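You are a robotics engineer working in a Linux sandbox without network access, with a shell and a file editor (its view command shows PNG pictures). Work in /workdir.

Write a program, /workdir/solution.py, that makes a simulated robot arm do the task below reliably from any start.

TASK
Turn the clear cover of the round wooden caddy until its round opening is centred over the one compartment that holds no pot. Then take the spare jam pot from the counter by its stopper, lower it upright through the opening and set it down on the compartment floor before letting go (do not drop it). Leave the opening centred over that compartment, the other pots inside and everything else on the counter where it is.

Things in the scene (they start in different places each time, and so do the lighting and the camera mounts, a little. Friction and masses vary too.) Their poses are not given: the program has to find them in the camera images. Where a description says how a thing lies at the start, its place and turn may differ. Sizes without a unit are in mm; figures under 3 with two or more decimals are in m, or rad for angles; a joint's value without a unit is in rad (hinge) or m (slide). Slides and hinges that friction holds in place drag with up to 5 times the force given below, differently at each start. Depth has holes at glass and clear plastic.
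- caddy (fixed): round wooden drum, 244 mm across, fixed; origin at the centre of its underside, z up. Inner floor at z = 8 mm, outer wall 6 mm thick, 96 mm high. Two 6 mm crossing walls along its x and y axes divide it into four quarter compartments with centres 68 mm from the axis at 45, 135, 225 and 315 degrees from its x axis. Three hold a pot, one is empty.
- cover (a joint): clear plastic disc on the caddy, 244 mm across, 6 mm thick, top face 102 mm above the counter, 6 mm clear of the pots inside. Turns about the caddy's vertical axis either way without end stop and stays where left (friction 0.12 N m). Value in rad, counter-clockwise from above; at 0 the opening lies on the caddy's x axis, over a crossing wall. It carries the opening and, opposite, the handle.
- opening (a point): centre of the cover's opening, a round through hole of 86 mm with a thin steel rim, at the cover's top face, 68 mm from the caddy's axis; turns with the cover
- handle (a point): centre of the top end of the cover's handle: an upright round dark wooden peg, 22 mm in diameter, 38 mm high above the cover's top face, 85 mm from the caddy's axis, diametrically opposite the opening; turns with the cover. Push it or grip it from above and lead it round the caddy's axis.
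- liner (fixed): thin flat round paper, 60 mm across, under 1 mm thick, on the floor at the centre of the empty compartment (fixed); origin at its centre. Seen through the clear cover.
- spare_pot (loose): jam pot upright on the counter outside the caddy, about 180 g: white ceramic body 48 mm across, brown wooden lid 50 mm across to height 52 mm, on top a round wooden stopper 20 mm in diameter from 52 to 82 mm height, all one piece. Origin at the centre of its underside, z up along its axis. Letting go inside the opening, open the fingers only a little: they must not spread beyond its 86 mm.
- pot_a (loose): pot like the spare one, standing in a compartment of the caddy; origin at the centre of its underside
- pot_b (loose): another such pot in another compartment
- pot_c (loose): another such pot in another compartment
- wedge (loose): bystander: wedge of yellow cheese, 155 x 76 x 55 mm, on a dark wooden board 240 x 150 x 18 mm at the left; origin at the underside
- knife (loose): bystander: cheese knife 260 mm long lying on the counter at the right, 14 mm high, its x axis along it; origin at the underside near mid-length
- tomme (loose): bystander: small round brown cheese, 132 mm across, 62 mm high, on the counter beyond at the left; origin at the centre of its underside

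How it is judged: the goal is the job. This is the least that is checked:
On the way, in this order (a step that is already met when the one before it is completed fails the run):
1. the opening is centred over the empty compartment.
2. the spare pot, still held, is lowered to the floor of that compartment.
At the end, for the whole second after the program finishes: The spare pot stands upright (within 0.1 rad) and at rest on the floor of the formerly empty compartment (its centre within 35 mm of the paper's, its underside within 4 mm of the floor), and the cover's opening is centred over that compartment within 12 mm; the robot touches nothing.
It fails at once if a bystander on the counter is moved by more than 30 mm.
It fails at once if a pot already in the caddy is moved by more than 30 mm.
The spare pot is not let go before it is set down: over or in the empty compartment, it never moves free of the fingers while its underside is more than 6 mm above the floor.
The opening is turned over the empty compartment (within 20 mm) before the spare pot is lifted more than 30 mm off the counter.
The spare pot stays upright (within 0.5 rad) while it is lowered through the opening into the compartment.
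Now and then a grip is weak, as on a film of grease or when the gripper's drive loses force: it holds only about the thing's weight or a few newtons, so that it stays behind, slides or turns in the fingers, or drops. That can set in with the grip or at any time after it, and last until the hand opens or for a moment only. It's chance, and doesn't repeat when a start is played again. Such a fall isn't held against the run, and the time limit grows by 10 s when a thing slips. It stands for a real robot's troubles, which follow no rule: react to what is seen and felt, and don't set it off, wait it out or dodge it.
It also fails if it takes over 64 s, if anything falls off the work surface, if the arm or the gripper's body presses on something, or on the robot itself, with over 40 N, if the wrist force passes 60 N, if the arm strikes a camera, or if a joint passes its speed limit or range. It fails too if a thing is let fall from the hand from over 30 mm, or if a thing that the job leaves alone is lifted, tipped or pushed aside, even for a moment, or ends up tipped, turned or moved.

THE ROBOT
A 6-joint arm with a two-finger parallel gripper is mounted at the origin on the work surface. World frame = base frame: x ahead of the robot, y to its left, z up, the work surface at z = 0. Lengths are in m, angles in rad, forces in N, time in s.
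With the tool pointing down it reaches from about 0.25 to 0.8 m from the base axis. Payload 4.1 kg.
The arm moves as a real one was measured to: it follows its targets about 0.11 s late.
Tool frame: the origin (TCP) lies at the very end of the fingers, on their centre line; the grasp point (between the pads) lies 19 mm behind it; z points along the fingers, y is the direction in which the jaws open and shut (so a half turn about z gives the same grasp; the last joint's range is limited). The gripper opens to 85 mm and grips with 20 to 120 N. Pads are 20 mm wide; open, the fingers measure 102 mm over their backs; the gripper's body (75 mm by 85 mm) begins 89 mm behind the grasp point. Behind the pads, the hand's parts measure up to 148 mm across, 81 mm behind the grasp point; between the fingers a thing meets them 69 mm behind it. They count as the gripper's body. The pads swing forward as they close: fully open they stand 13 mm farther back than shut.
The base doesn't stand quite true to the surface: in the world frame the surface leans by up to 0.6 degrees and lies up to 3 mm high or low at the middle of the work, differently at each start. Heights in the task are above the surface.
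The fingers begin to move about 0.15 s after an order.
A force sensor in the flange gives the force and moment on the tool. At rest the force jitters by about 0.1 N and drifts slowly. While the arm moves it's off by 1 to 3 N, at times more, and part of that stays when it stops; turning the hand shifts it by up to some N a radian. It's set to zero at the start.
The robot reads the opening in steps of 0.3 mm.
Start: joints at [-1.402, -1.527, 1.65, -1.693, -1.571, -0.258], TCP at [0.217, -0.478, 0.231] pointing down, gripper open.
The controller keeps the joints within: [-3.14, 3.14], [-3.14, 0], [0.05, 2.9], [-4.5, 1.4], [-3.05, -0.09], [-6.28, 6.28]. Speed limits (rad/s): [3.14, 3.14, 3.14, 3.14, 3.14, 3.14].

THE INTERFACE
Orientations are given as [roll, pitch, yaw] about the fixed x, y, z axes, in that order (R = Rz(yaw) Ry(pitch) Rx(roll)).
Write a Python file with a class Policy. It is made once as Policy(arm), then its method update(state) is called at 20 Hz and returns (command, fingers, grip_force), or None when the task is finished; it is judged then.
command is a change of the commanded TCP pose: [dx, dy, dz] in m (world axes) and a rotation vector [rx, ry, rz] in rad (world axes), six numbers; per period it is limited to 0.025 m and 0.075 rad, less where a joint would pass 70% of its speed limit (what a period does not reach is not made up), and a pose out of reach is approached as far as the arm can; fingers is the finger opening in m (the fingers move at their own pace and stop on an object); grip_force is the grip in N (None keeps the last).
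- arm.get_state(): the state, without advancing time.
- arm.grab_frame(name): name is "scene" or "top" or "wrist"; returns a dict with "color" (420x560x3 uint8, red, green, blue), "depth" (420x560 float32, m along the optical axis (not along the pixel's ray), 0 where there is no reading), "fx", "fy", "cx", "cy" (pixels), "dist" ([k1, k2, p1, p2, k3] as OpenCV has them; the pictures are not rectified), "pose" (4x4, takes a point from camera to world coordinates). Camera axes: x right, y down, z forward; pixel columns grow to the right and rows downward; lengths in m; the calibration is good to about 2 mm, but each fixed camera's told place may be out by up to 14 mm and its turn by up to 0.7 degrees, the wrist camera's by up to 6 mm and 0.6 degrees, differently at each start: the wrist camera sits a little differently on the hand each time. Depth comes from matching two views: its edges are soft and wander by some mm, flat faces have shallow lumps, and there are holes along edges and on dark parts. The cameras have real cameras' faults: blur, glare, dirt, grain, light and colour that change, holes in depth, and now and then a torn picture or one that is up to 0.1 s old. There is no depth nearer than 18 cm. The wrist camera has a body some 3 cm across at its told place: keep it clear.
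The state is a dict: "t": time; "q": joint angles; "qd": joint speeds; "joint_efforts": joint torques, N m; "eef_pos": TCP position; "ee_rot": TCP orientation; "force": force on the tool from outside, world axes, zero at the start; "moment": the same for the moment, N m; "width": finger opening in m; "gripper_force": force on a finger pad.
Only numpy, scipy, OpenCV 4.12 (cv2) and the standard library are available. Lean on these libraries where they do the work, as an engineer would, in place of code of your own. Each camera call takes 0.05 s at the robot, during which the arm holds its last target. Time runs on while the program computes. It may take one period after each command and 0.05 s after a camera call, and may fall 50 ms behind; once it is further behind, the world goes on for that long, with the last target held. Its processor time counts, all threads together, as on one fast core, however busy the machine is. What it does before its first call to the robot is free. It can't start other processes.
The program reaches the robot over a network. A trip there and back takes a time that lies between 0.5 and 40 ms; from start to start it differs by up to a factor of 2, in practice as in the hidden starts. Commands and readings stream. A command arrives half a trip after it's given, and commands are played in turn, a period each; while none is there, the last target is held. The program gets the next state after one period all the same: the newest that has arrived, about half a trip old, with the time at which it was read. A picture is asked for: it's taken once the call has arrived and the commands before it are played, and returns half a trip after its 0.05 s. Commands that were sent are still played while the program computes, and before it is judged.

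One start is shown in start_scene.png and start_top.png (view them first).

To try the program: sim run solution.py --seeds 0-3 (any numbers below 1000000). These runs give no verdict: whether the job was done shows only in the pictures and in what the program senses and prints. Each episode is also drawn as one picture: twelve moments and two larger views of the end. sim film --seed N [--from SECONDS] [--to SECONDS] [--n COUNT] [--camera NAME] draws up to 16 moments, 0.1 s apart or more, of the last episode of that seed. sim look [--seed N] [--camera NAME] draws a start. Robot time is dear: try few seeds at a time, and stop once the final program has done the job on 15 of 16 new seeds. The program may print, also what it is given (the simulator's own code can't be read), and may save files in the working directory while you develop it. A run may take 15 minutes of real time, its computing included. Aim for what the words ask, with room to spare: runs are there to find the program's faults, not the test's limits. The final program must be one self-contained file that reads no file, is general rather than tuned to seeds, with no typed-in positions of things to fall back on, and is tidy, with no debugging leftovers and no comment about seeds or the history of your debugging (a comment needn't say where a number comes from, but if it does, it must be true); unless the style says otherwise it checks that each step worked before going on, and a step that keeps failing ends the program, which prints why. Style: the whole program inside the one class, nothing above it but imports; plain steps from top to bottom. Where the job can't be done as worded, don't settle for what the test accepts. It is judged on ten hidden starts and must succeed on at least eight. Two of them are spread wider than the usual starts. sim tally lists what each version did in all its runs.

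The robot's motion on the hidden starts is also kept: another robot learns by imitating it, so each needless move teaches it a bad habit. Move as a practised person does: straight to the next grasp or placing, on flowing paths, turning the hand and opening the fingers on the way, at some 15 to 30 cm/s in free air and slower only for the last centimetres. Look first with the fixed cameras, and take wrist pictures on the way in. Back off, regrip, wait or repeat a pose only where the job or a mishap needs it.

View /workdir/start_scene.png

View /workdir/start_top.png

```bash
cd /workdir; ls -la; sim --help; sim run --help; sim look --help; sim film --help; nproc; python3 -c "import cv2,scipy,numpy;print(cv2.__version__,scipy.__version__,numpy.__version__)"
```

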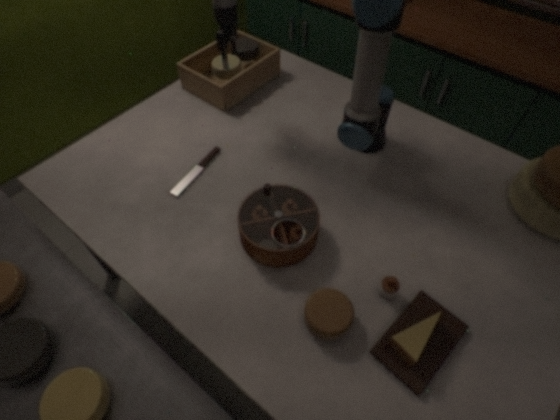

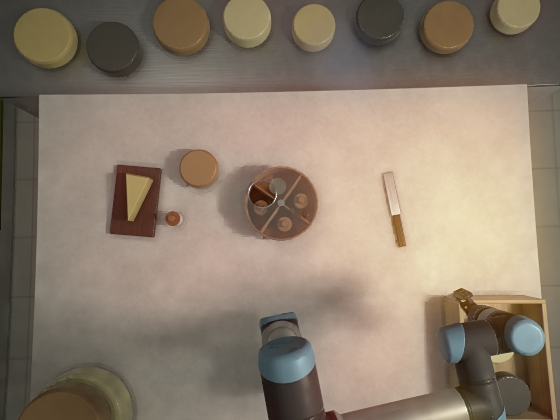

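```text
total 560
drwxr-xr-x  3 agent agent   4096 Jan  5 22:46 .
drwxr-xr-x 23 root  root    4096 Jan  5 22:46 ..
drwxr-xr-x  2 agent agent   4096 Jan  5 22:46 pics
-rw-r--r--  1 agent agent 314476 Jan  1  1970 start_scene.png
-rw-r--r--  1 agent agent 241953 Jan  1  1970 start_top.png
usage: sim [-h] {run,look,film,tally} ...

positional arguments:
  {run,look,film,tally}

options:
  -h, --help            show this help message and exit
usage: sim run [-h] [--seeds SEEDS] [--film] program

positional arguments:
  program

options:
  -h, --help     show this help message and exit
  --seeds SEEDS
  --film
usage: sim look [-h] [--seed SEED] [--camera CAMERA]

options:
  -h, --help       show this help message and exit
  --seed SEED
  --camera CAMERA
usage: sim film [-h] [--seed SEED] [--from START] [--to STOP] [--n N]
                [--camera CAMERA]

options:
  -h, --help       show this help message and exit
  --seed SEED
  --from START
  --to STOP
  --n N
  --camera CAMERA
4
4.12.0 1.16.1 2.3.5
```

```bash
cd /workdir; mkdir -p data; cat > probe.py <<'E'
import numpy as np, pickle, time
class Policy:
    def __init__(s, arm):
        s.arm=arm
        d={n:arm.grab_frame(n) for n in ("top","scene","wrist")}
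        d['top2']=arm.grab_frame('top')
        d['state']=arm.get_state()
        tag=int(time.time()*1000)
        pickle.dump(d,open(f'/workdir/data/p_{tag}.pkl','wb'))
        print(tag)
        np.set_printoptions(precision=4,suppress=True)
        for n in ("top","scene","wrist"):
            print(n,{k:v for k,v in d[n].items() if k not in('color','depth')})
        print(d['state'])
    def update(s,st): return None
E
sim run probe.py --seeds 0-3; ls data pics; sim tally
```

```text
seed 0: ran (1.52 s)
  peaks (forces smoothed over 0.04 s; joint_speed as a share of its limit): {'wrist_N': 0.03, 'joint_speed': 0.0}
  printed:
    1799213790008
    top {'fx': 437.675, 'fy': 437.675, 'cx': 276.96250000000003, 'cy': 208.625, 'dist': array([0.069, 0.   , 0.   , 0.   , 0.   ]), 'pose': array([[-0.013 , -0.996 ,  0.0888,  0.4265],
           [-0.9999,  0.0134,  0.0036,  0.0102],
           [-0.0048, -0.0888, -0.996 ,  1.5037],
           [ 0.    ,  0.    ,  0.    ,  1.    ]])}
    scene {'fx': 376.075, 'fy': 375.90000000000003, 'cx': 280.375, 'cy': 209.85, 'dist': array([-0.028 ,  0.0185,  0.    ,  0.    ,  0.    ]), 'pose': array([[-0.6096,  0.6395, -0.4684,  1.0435],
           [ 0.7925,  0.5052, -0.3417,  0.4083],
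           [ 0.0181, -0.5795, -0.8147,  1.0026],
           [ 0.    ,  0.    ,  0.    ,  1.    ]])}
    wrist {'fx': 292.0166666666667, 'fy': 296.15833333333336, 'cx': 279.5, 'cy': 209.5, 'dist': array([-0.0428, -0.001 ,  0.    ,  0.    ,  0.    ]), 'pose': array([[-0.9101, -0.4034, -0.0946,  0.2403],
           [-0.4144,  0.8861,  0.2078, -0.5421],
           [-0.    ,  0.2283, -0.9736,  0.4187],
           [ 0.    ,  0.    ,  0.    ,  1.    ]])}
    {'t': 0.2167, 'q': array([-1.4021, -1.5271,  1.6496, -1.6932, -1.5708, -0.2581]), 'qd': array([-0.0005, -0.0002,  0.0002, -0.0001, -0.0003,  0.0011]), 'joint_efforts': array([ -0.1091, -24.5953, -23.0404,  -2.5233,   0.0009,  -0.0095]), 'eef_pos': array([ 0.2173, -0.4779,  0.2312]), 'ee_rot': array([-3.1416,  0.0001, -1.144 ]), 'force': array([-0.0462,  0.0611, -0.0312]), 'moment': array([0.0034, 0.0048, 0.0017]), 'gripper_force': 0.0, 'width': 0.08532400000000001}
seed 1: ran (1.52 s)
  peaks (forces smoothed over 0.04 s; joint_speed as a share of its limit): {'wrist_N': 0.02, 'joint_speed': 0.0}
  printed:
    1799213790253
    top {'fx': 437.675, 'fy': 437.675, 'cx': 276.96250000000003, 'cy': 208.625, 'dist': array([0.069, 0.   , 0.   , 0.   , 0.   ]), 'pose': array([[-0.0199, -0.9958,  0.0891,  0.4114],
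           [-0.9998,  0.0205,  0.0062,  0.033 ],
           [-0.008 , -0.089 , -0.996 ,  1.5167],
           [ 0.    ,  0.    ,  0.    ,  1.    ]])}
    scene {'fx': 376.075, 'fy': 375.90000000000003, 'cx': 280.375, 'cy': 209.85, 'dist': array([-0.028 ,  0.0185,  0.    ,  0.    ,  0.    ]), 'pose': array([[-0.5795,  0.6546, -0.4855,  1.0574],
           [ 0.8149,  0.4742, -0.3333,  0.3953],
           [ 0.012 , -0.5887, -0.8082,  0.9472],
           [ 0.    ,  0.    ,  0.    ,  1.    ]])}
    wrist {'fx': 292.0166666666667, 'fy': 296.15833333333336, 'cx': 279.5, 'cy': 209.5, 'dist': array([-0.0428, -0.001 ,  0.    ,  0.    ,  0.    ]), 'pose': array([[-0.9101, -0.4034, -0.0946,  0.2403],
           [-0.4144,  0.8861,  0.2078, -0.5421],
           [-0.    ,  0.2283, -0.9736,  0.4187],
           [ 0.    ,  0.    ,  0.    ,  1.    ]])}
    {'t': 0.2167, 'q': array([-1.4021, -1.5271,  1.6496, -1.6932, -1.5708, -0.2581]), 'qd': array([ 0.0004, -0.0003,  0.0013, -0.0002,  0.0001, -0.0006]), 'joint_efforts': array([  0.1884, -24.8296, -22.9502,  -2.5145,   0.0696,   0.021 ]), 'eef_pos': array([ 0.2173, -0.4779,  0.2312]), 'ee_rot': array([-3.1416,  0.0001, -1.144 ]), 'force': array([0.0158, 0.0807, 0.1993]), 'moment': array([-0.0048, -0.0117, -0.0069]), 'gripper_force': 0.0, 'width': 0.08532400000000001}
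seed 2: ran (1.52 s)
  peaks (forces smoothed over 0.04 s; joint_speed as a share of its limit): {'wrist_N': 0.02, 'joint_speed': 0.0}
  printed:
    1799213789952
    top {'fx': 437.675, 'fy': 437.675, 'cx': 276.96250000000003, 'cy': 208.625, 'dist': array([0.069, 0.   , 0.   , 0.   , 0.   ]), 'pose': array([[ 0.0133, -0.9949,  0.0995,  0.4145],
           [-0.9998, -0.0144, -0.0112,  0.0347],
           [ 0.0126, -0.0994, -0.995 ,  1.5293],
           [ 0.    ,  0.    ,  0.    ,  1.    ]])}
    scene {'fx': 376.075, 'fy': 375.90000000000003, 'cx': 280.375, 'cy': 209.85, 'dist': array([-0.028 ,  0.0185,  0.    ,  0.    ,  0.    ]), 'pose': array([[-0.6059,  0.6457, -0.4647,  1.0583],
           [ 0.7955,  0.4887, -0.3583,  0.4197],
           [-0.0043, -0.5868, -0.8098,  0.9787],
           [ 0.    ,  0.    ,  0.    ,  1.    ]])}
    wrist {'fx': 292.0166666666667, 'fy': 296.15833333333336, 'cx': 279.5, 'cy': 209.5, 'dist': array([-0.0428, -0.001 ,  0.    ,  0.    ,  0.    ]), 'pose': array([[-0.9101, -0.4034, -0.0946,  0.2403],
           [-0.4144,  0.8861,  0.2078, -0.5421],
           [-0.    ,  0.2283, -0.9736,  0.4187],
           [ 0.    ,  0.    ,  0.    ,  1.    ]])}
    {'t': 0.225, 'q': array([-1.4021, -1.5271,  1.6496, -1.6932, -1.5708, -0.2581]), 'qd': array([ 0.0007, -0.0002, -0.0001,  0.0001,  0.001 ,  0.0005]), 'joint_efforts': array([ -0.168 , -24.5671, -22.9767,  -2.4892,  -0.0231,   0.0355]), 'eef_pos': array([ 0.2173, -0.4779,  0.2312]), 'ee_rot': array([-3.1416,  0.0001, -1.144 ]), 'force': array([-0.2059, -0.0266, -0.1454]), 'moment': array([-0.0071, -0.0029,  0.0093]), 'gripper_force': 0.0, 'width': 0.08532400000000001}
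seed 3: ran (1.52 s)
  peaks (forces smoothed over 0.04 s; joint_speed as a share of its limit): {'wrist_N': 0.03, 'joint_speed': 0.0}
  printed:
    1799213789923
    top {'fx': 437.675, 'fy': 437.675, 'cx': 276.96250000000003, 'cy': 208.625, 'dist': array([0.069, 0.   , 0.   , 0.   , 0.   ]), 'pose': array([[ 0.0237, -0.9966,  0.0788,  0.4142],
           [-0.9997, -0.0233,  0.0061,  0.0246],
           [-0.0042, -0.0789, -0.9969,  1.5257],
           [ 0.    ,  0.    ,  0.    ,  1.    ]])}
    scene {'fx': 376.075, 'fy': 375.90000000000003, 'cx': 280.375, 'cy': 209.85, 'dist': array([-0.028 ,  0.0185,  0.    ,  0.    ,  0.    ]), 'pose': array([[-0.6019,  0.6544, -0.4577,  1.0522],
           [ 0.7985,  0.4846, -0.3571,  0.41  ],
           [-0.0119, -0.5804, -0.8142,  0.9814],
           [ 0.    ,  0.    ,  0.    ,  1.    ]])}
    wrist {'fx': 292.0166666666667, 'fy': 296.15833333333336, 'cx': 279.5, 'cy': 209.5, 'dist': array([-0.0428, -0.001 ,  0.    ,  0.    ,  0.    ]), 'pose': array([[-0.9101, -0.4034, -0.0946,  0.2403],
           [-0.4144,  0.8861,  0.2078, -0.5421],
           [-0.    ,  0.2283, -0.9736,  0.4187],
           [ 0.    ,  0.    ,  0.    ,  1.    ]])}
    {'t': 0.225, 'q': array([-1.4021, -1.5271,  1.6496, -1.6932, -1.5708, -0.2581]), 'qd': array([-0.0001,  0.0001, -0.001 ,  0.0005, -0.0006, -0.0006]), 'joint_efforts': array([ -0.2565, -24.8608, -22.9579,  -2.5107,   0.011 ,  -0.0044]), 'eef_pos': array([ 0.2173, -0.4779,  0.2312]), 'ee_rot': array([-3.1416,  0.0001, -1.144 ]), 'force': array([-0.1761, -0.326 , -0.1856]), 'moment': array([ 0.0073,  0.0163, -0.012 ]), 'gripper_force': 0.0, 'width': 0.08532400000000001}
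4 run
data:
p_1799213789923.pkl
p_1799213789952.pkl
p_1799213790008.pkl
p_1799213790253.pkl

pics:
version 1, probe.py: 4 runs, on seeds 0-3; peak wrist force 0 N, highest fall 0 mm, largest shift of a thing to be left alone 0 mm
The program as it stands hasn't run.
```

```bash
cd /workdir; mv data/p_1799213790008.pkl data/s0.pkl; mv data/p_1799213790253.pkl data/s1.pkl; mv data/p_1799213789952.pkl data/s2.pkl; mv data/p_1799213789923.pkl data/s3.pkl
cat > u.py <<'E'
import numpy as np, cv2, pickle
def load(n): return pickle.load(open(f'/workdir/data/{n}.pkl','rb'))
def K(f): return np.array([[f['fx'],0,f['cx']],[0,f['fy'],f['cy']],[0,0,1.]])
def proj(f,P):
    P=np.asarray(P,float); sh=P.shape[:-1]
    c=(P.reshape(-1,3)-f['pose'][:3,3])@f['pose'][:3,:3]
    x=c[:,:2]/c[:,2:]; r=(x**2).sum(1,keepdims=True); d=f['dist']
    x=x*(1+d[0]*r+d[1]*r*r)
    return (x*[f['fx'],f['fy']]+[f['cx'],f['cy']]).reshape(sh+(2,))
def cloud(f):
    v,u=np.mgrid[:420,:560]
    n=cv2.undistortPoints(np.stack([u,v],-1).reshape(-1,1,2).astype(np.float32),K(f),f['dist']).reshape(420,560,2)
    c=np.concatenate([n,np.ones((420,560,1))],-1)*f['depth'][...,None]
    P=c@f['pose'][:3,:3].T+f['pose'][:3,3]; P[f['depth']==0]=np.nan
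    return P
def hcol(z,lo=-.01,hi=.15):
    im=cv2.applyColorMap(np.uint8(np.clip((np.nan_to_num(z)-lo)/(hi-lo),0,1)*255),cv2.COLORMAP_TURBO); im[np.isnan(z)]=0; return im
def ortho(f,c,z,half=.16,res=.001):
    a=np.arange(-half,half,res); X,Y=np.meshgrid(-a,-a,indexing='ij')
    uv=proj(f,np.stack([X+c[0],Y+c[1],X*0+z],-1)).astype(np.float32)
    return cv2.remap(f['color'],uv[...,0],uv[...,1],cv2.INTER_CUBIC)
E
cat > v.py <<'E'
from u import *
rows=[]
for s in range(4):
    d=load(f's{s}'); r=[]
    for n,(y,x) in (('top',(110,90)),('scene',(150,190))):
        f=d[n]; sl=np.s_[y:y+180,x:x+260]
        r+=[f['color'][...,::-1][sl],hcol(cloud(f)[...,2])[sl]]
    rows.append(np.hstack(r))
cv2.imwrite('pics/a.png',cv2.resize(np.vstack(rows),None,fx=1.9,fy=1.9,interpolation=cv2.INTER_CUBIC))
d=load('s0');cv2.imwrite('pics/b.png',np.hstack([d['wrist']['color'][...,::-1],hcol(cloud(d['wrist'])[...,2])]))
E
python3 v.py
```

View /workdir/pics/a.png

View /workdir/pics/b.png

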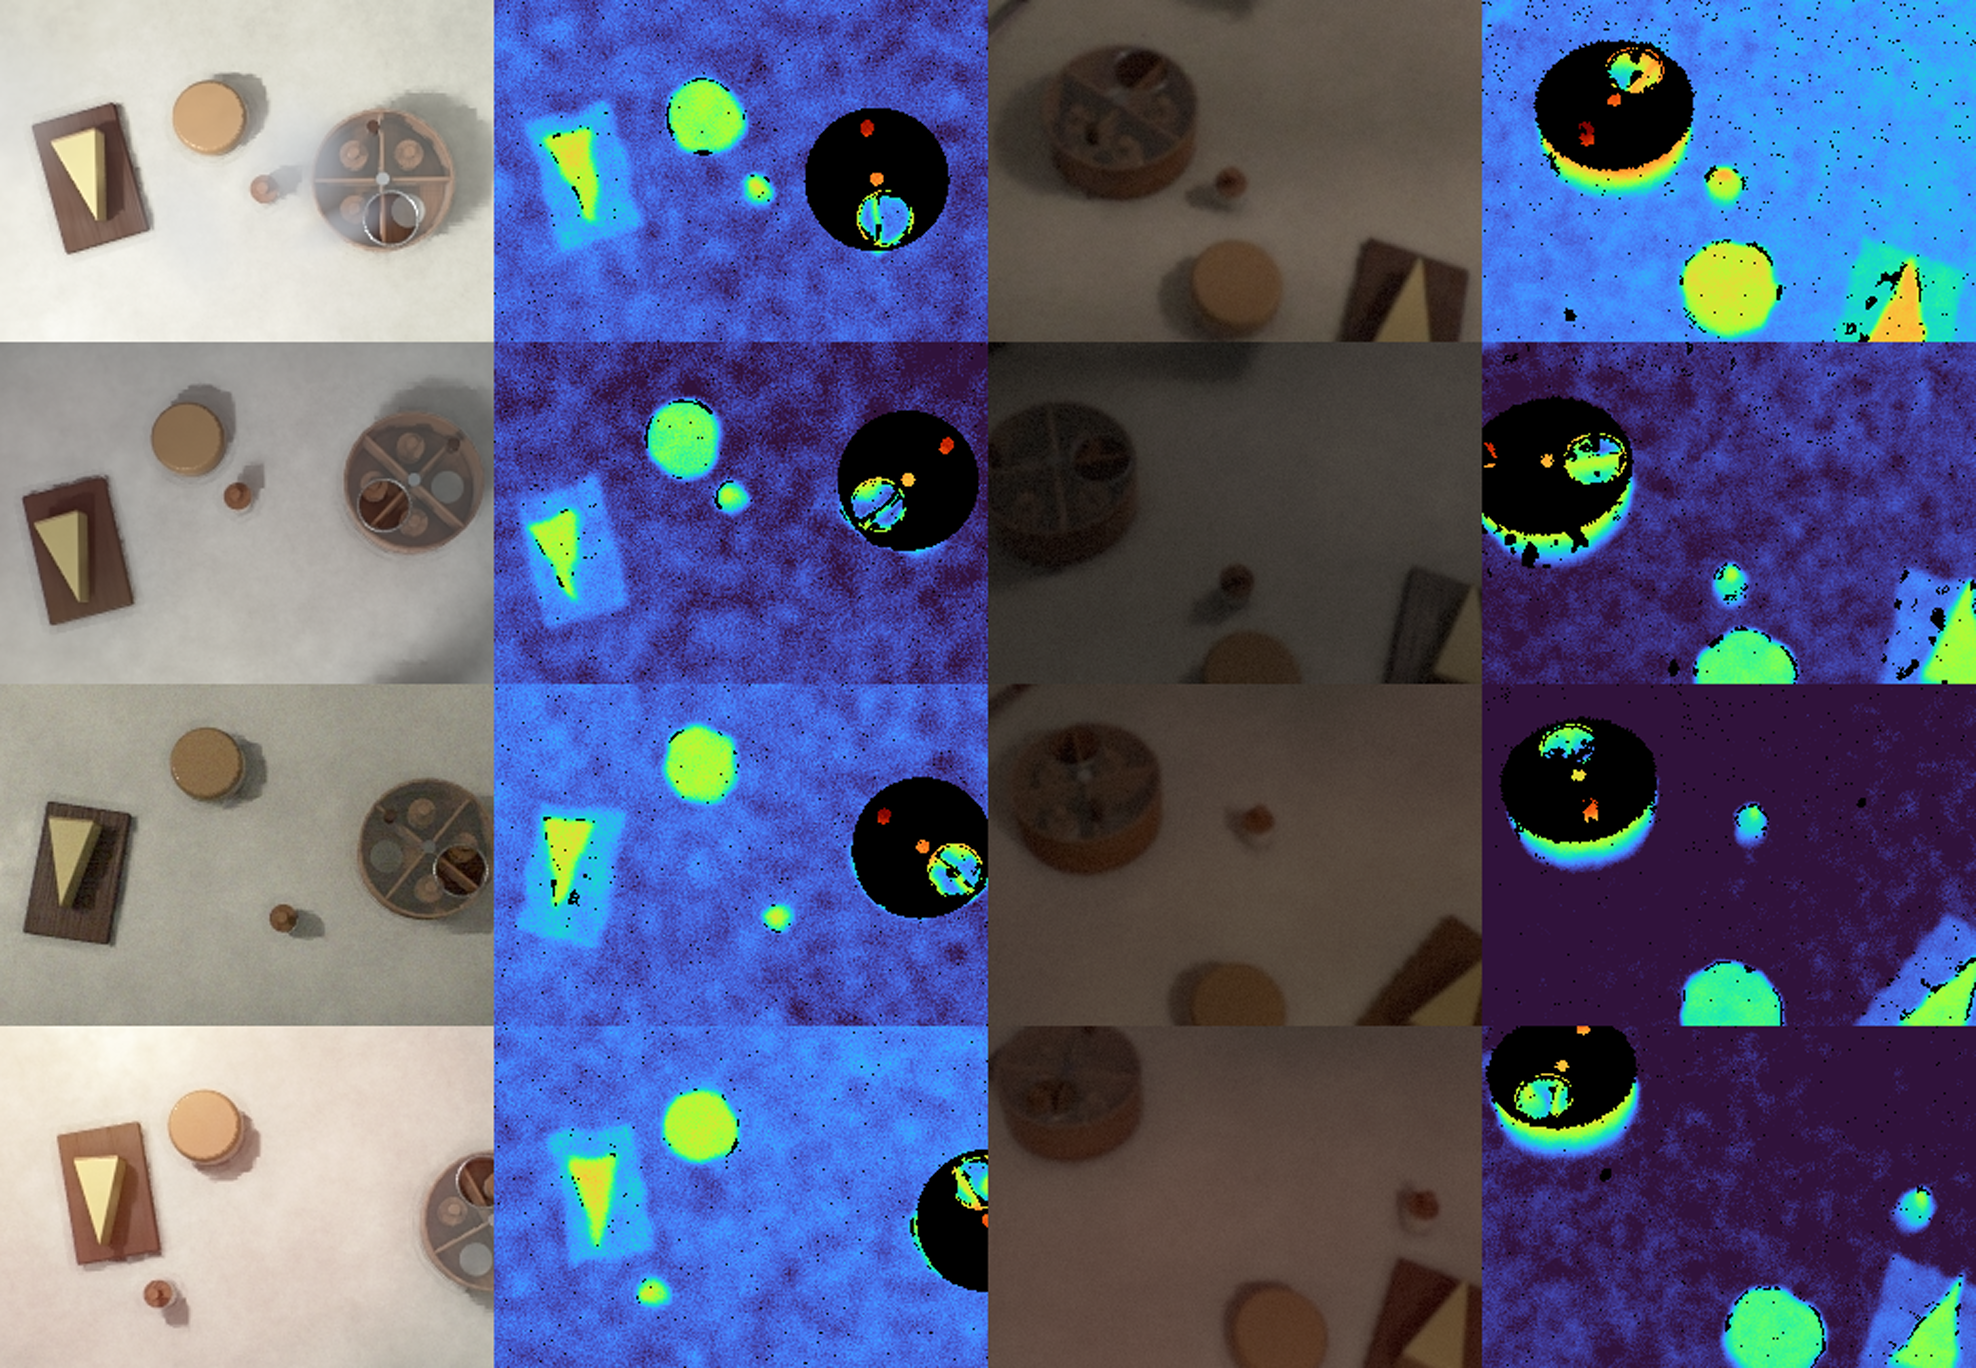

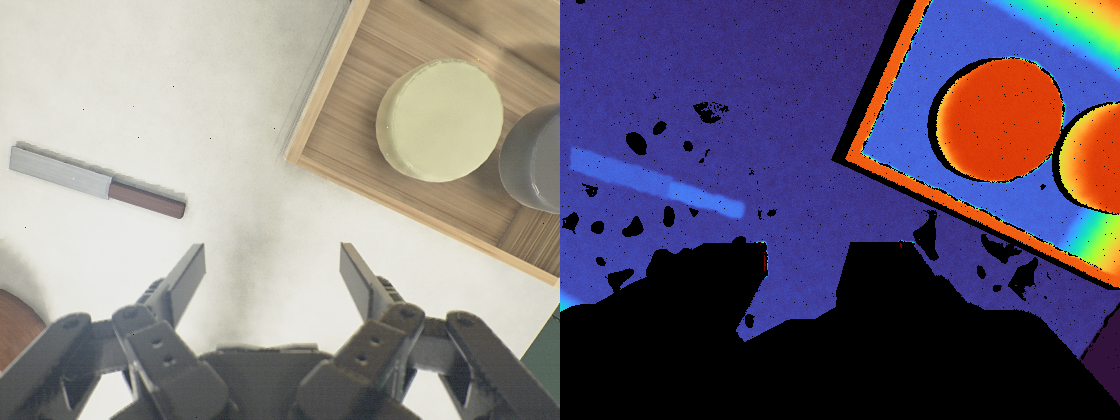

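```bash
cd /workdir; sed -i '/np.set_print/,/print(d\[.state/d' probe.py; sim run probe.py --seeds 4-15 > o.txt; python3 - <<'E'
import re,os
t=open('o.txt').read()
for s,g in re.findall(r'seed (\d+):.*?printed:\s+(\d+)',t,re.S): os.rename(f'data/p_{g}.pkl',f'data/s{s}.pkl')
E
ls data; cat > v.py <<'E'
from u import *
D=[load(f's{s}') for s in range(16)]
def grid(l,n): return np.vstack([np.hstack(l[i:i+n]) for i in range(0,len(l),n)])
cv2.imwrite('pics/a.png',grid([d['top']['color'][70:370,40:520,::-1] for d in D],4))
cv2.imwrite('pics/c.png',grid([hcol(cloud(d['top'])[...,2])[70:370,40:520] for d in D],4))
cv2.imwrite('pics/b.png',cv2.resize(grid([d['wrist']['color'][200:340,150:410,::-1] for d in D],4),None,fx=1.9,fy=1.9,interpolation=cv2.INTER_CUBIC))
E
python3 v.py
```

View /workdir/pics/a.png

View /workdir/pics/c.png

View /workdir/pics/b.png

```text
p_1799214122387.pkl
p_1799214126092.pkl
p_1799214126161.pkl
p_1799214126194.pkl
p_1799214126385.pkl
s0.pkl
s1.pkl
s2.pkl
s3.pkl
s4.pkl
s5.pkl
s6.pkl
s7.pkl
s8.pkl
s9.pkl
Traceback (most recent call last):
  File "<stdin>", line 3, in <module>
FileNotFoundError: [Errno 2] No such file or directory: 'data/p_1799214122275.pkl' -> 'data/s10.pkl'
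Traceback (most recent call last):
  File "/workdir/v.py", line 2, in <module>
    D=[load(f's{s}') for s in range(16)]
       ~~~~^^^^^^^^^
  File "/workdir/u.py", line 2, in load
    def load(n): return pickle.load(open(f'/workdir/data/{n}.pkl','rb'))
                                    ~~~~^^^^^^^^^^^^^^^^^^^^^^^^^^^^^^^
FileNotFoundError: [Errno 2] No such file or directory: '/workdir/data/s10.pkl'
```

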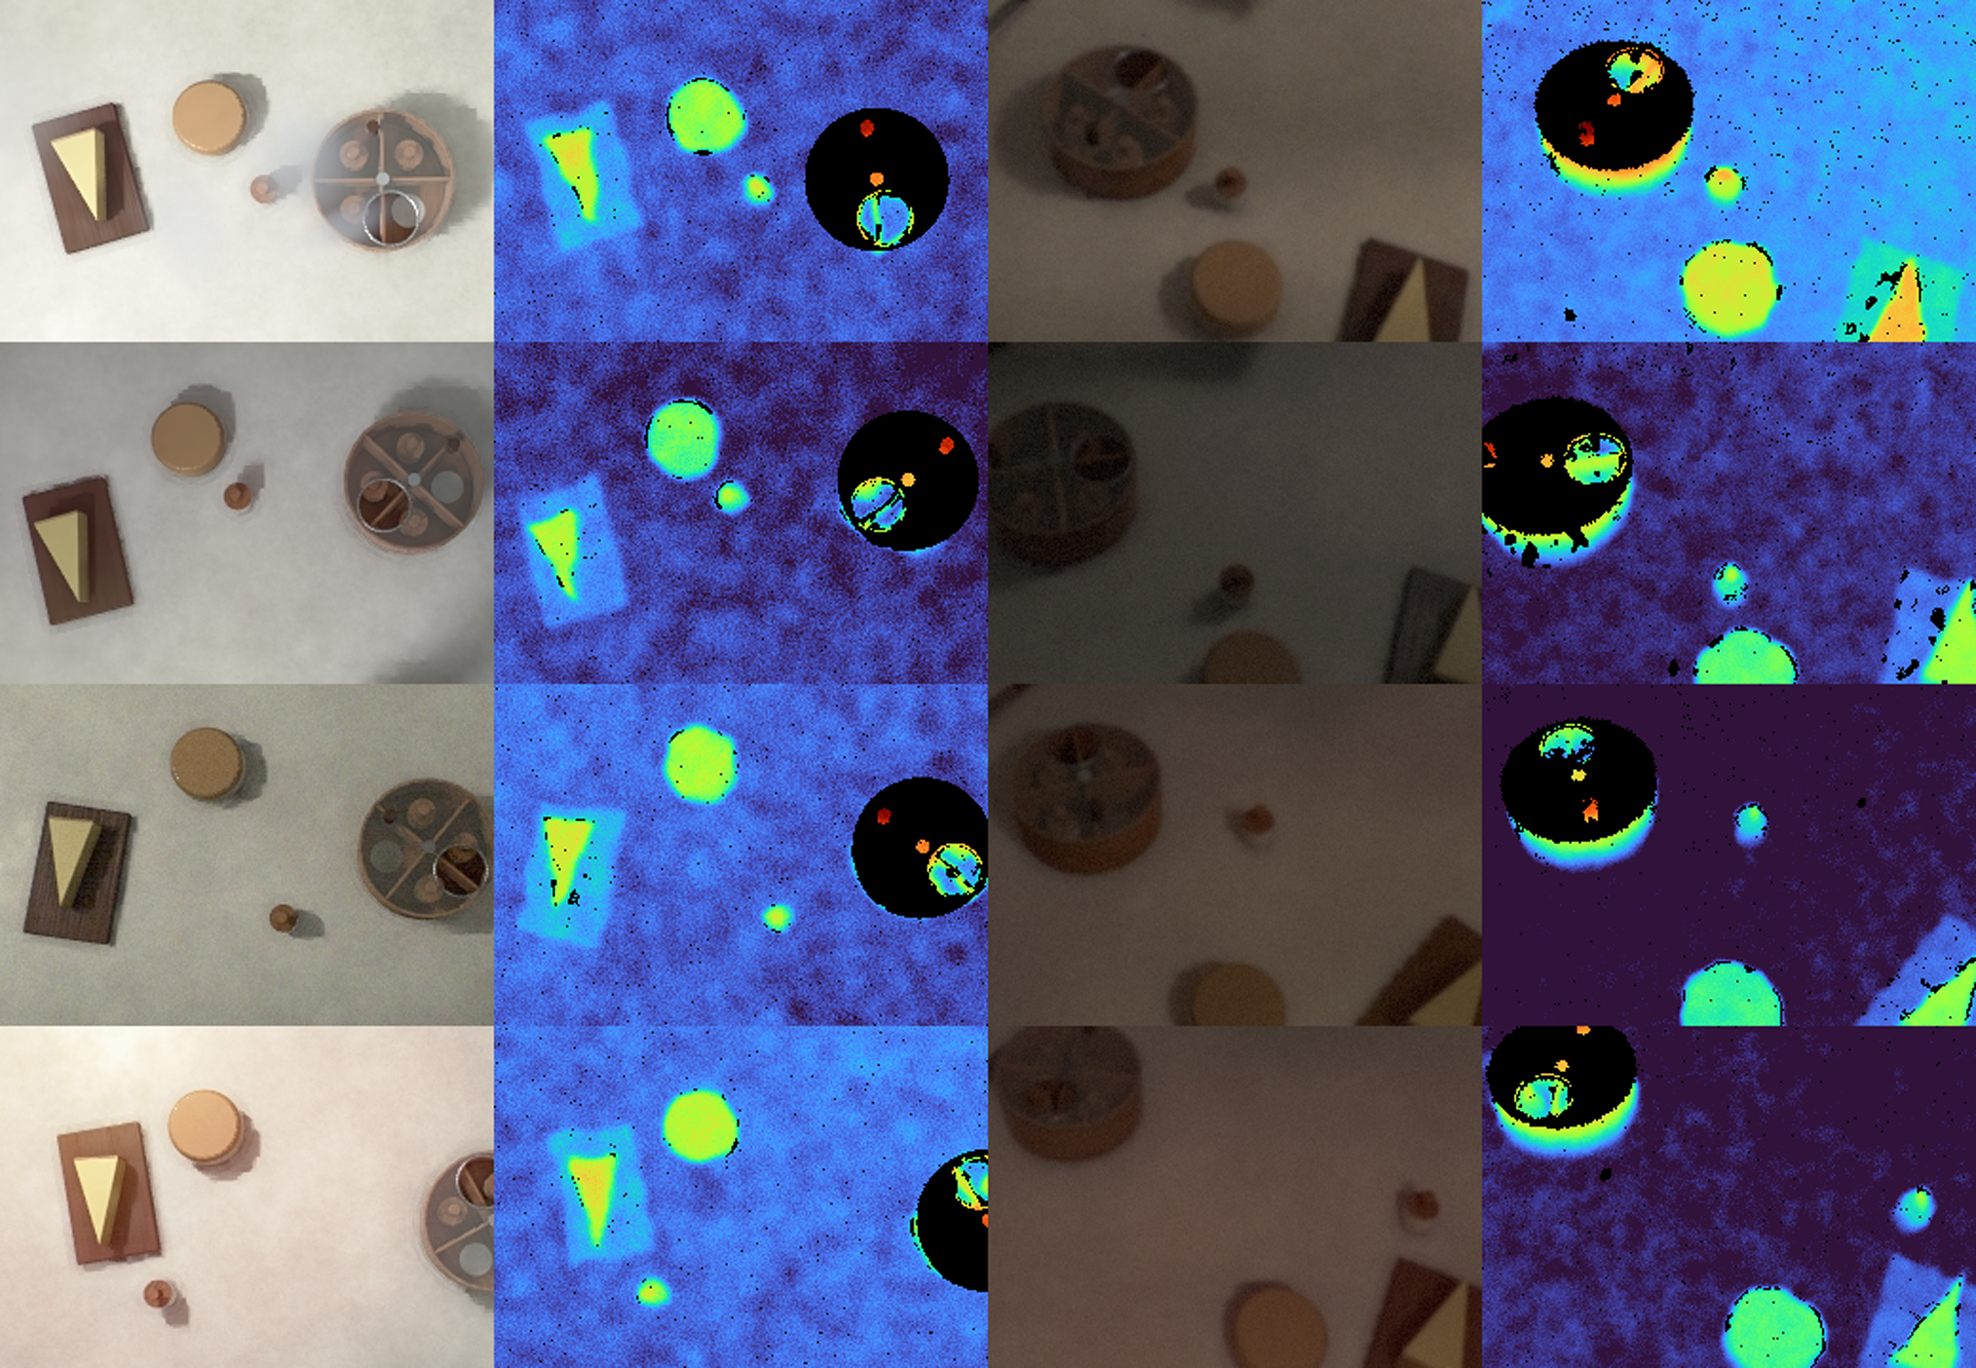

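```text
The path /workdir/pics/c.png does not exist. Please provide a valid path.
```

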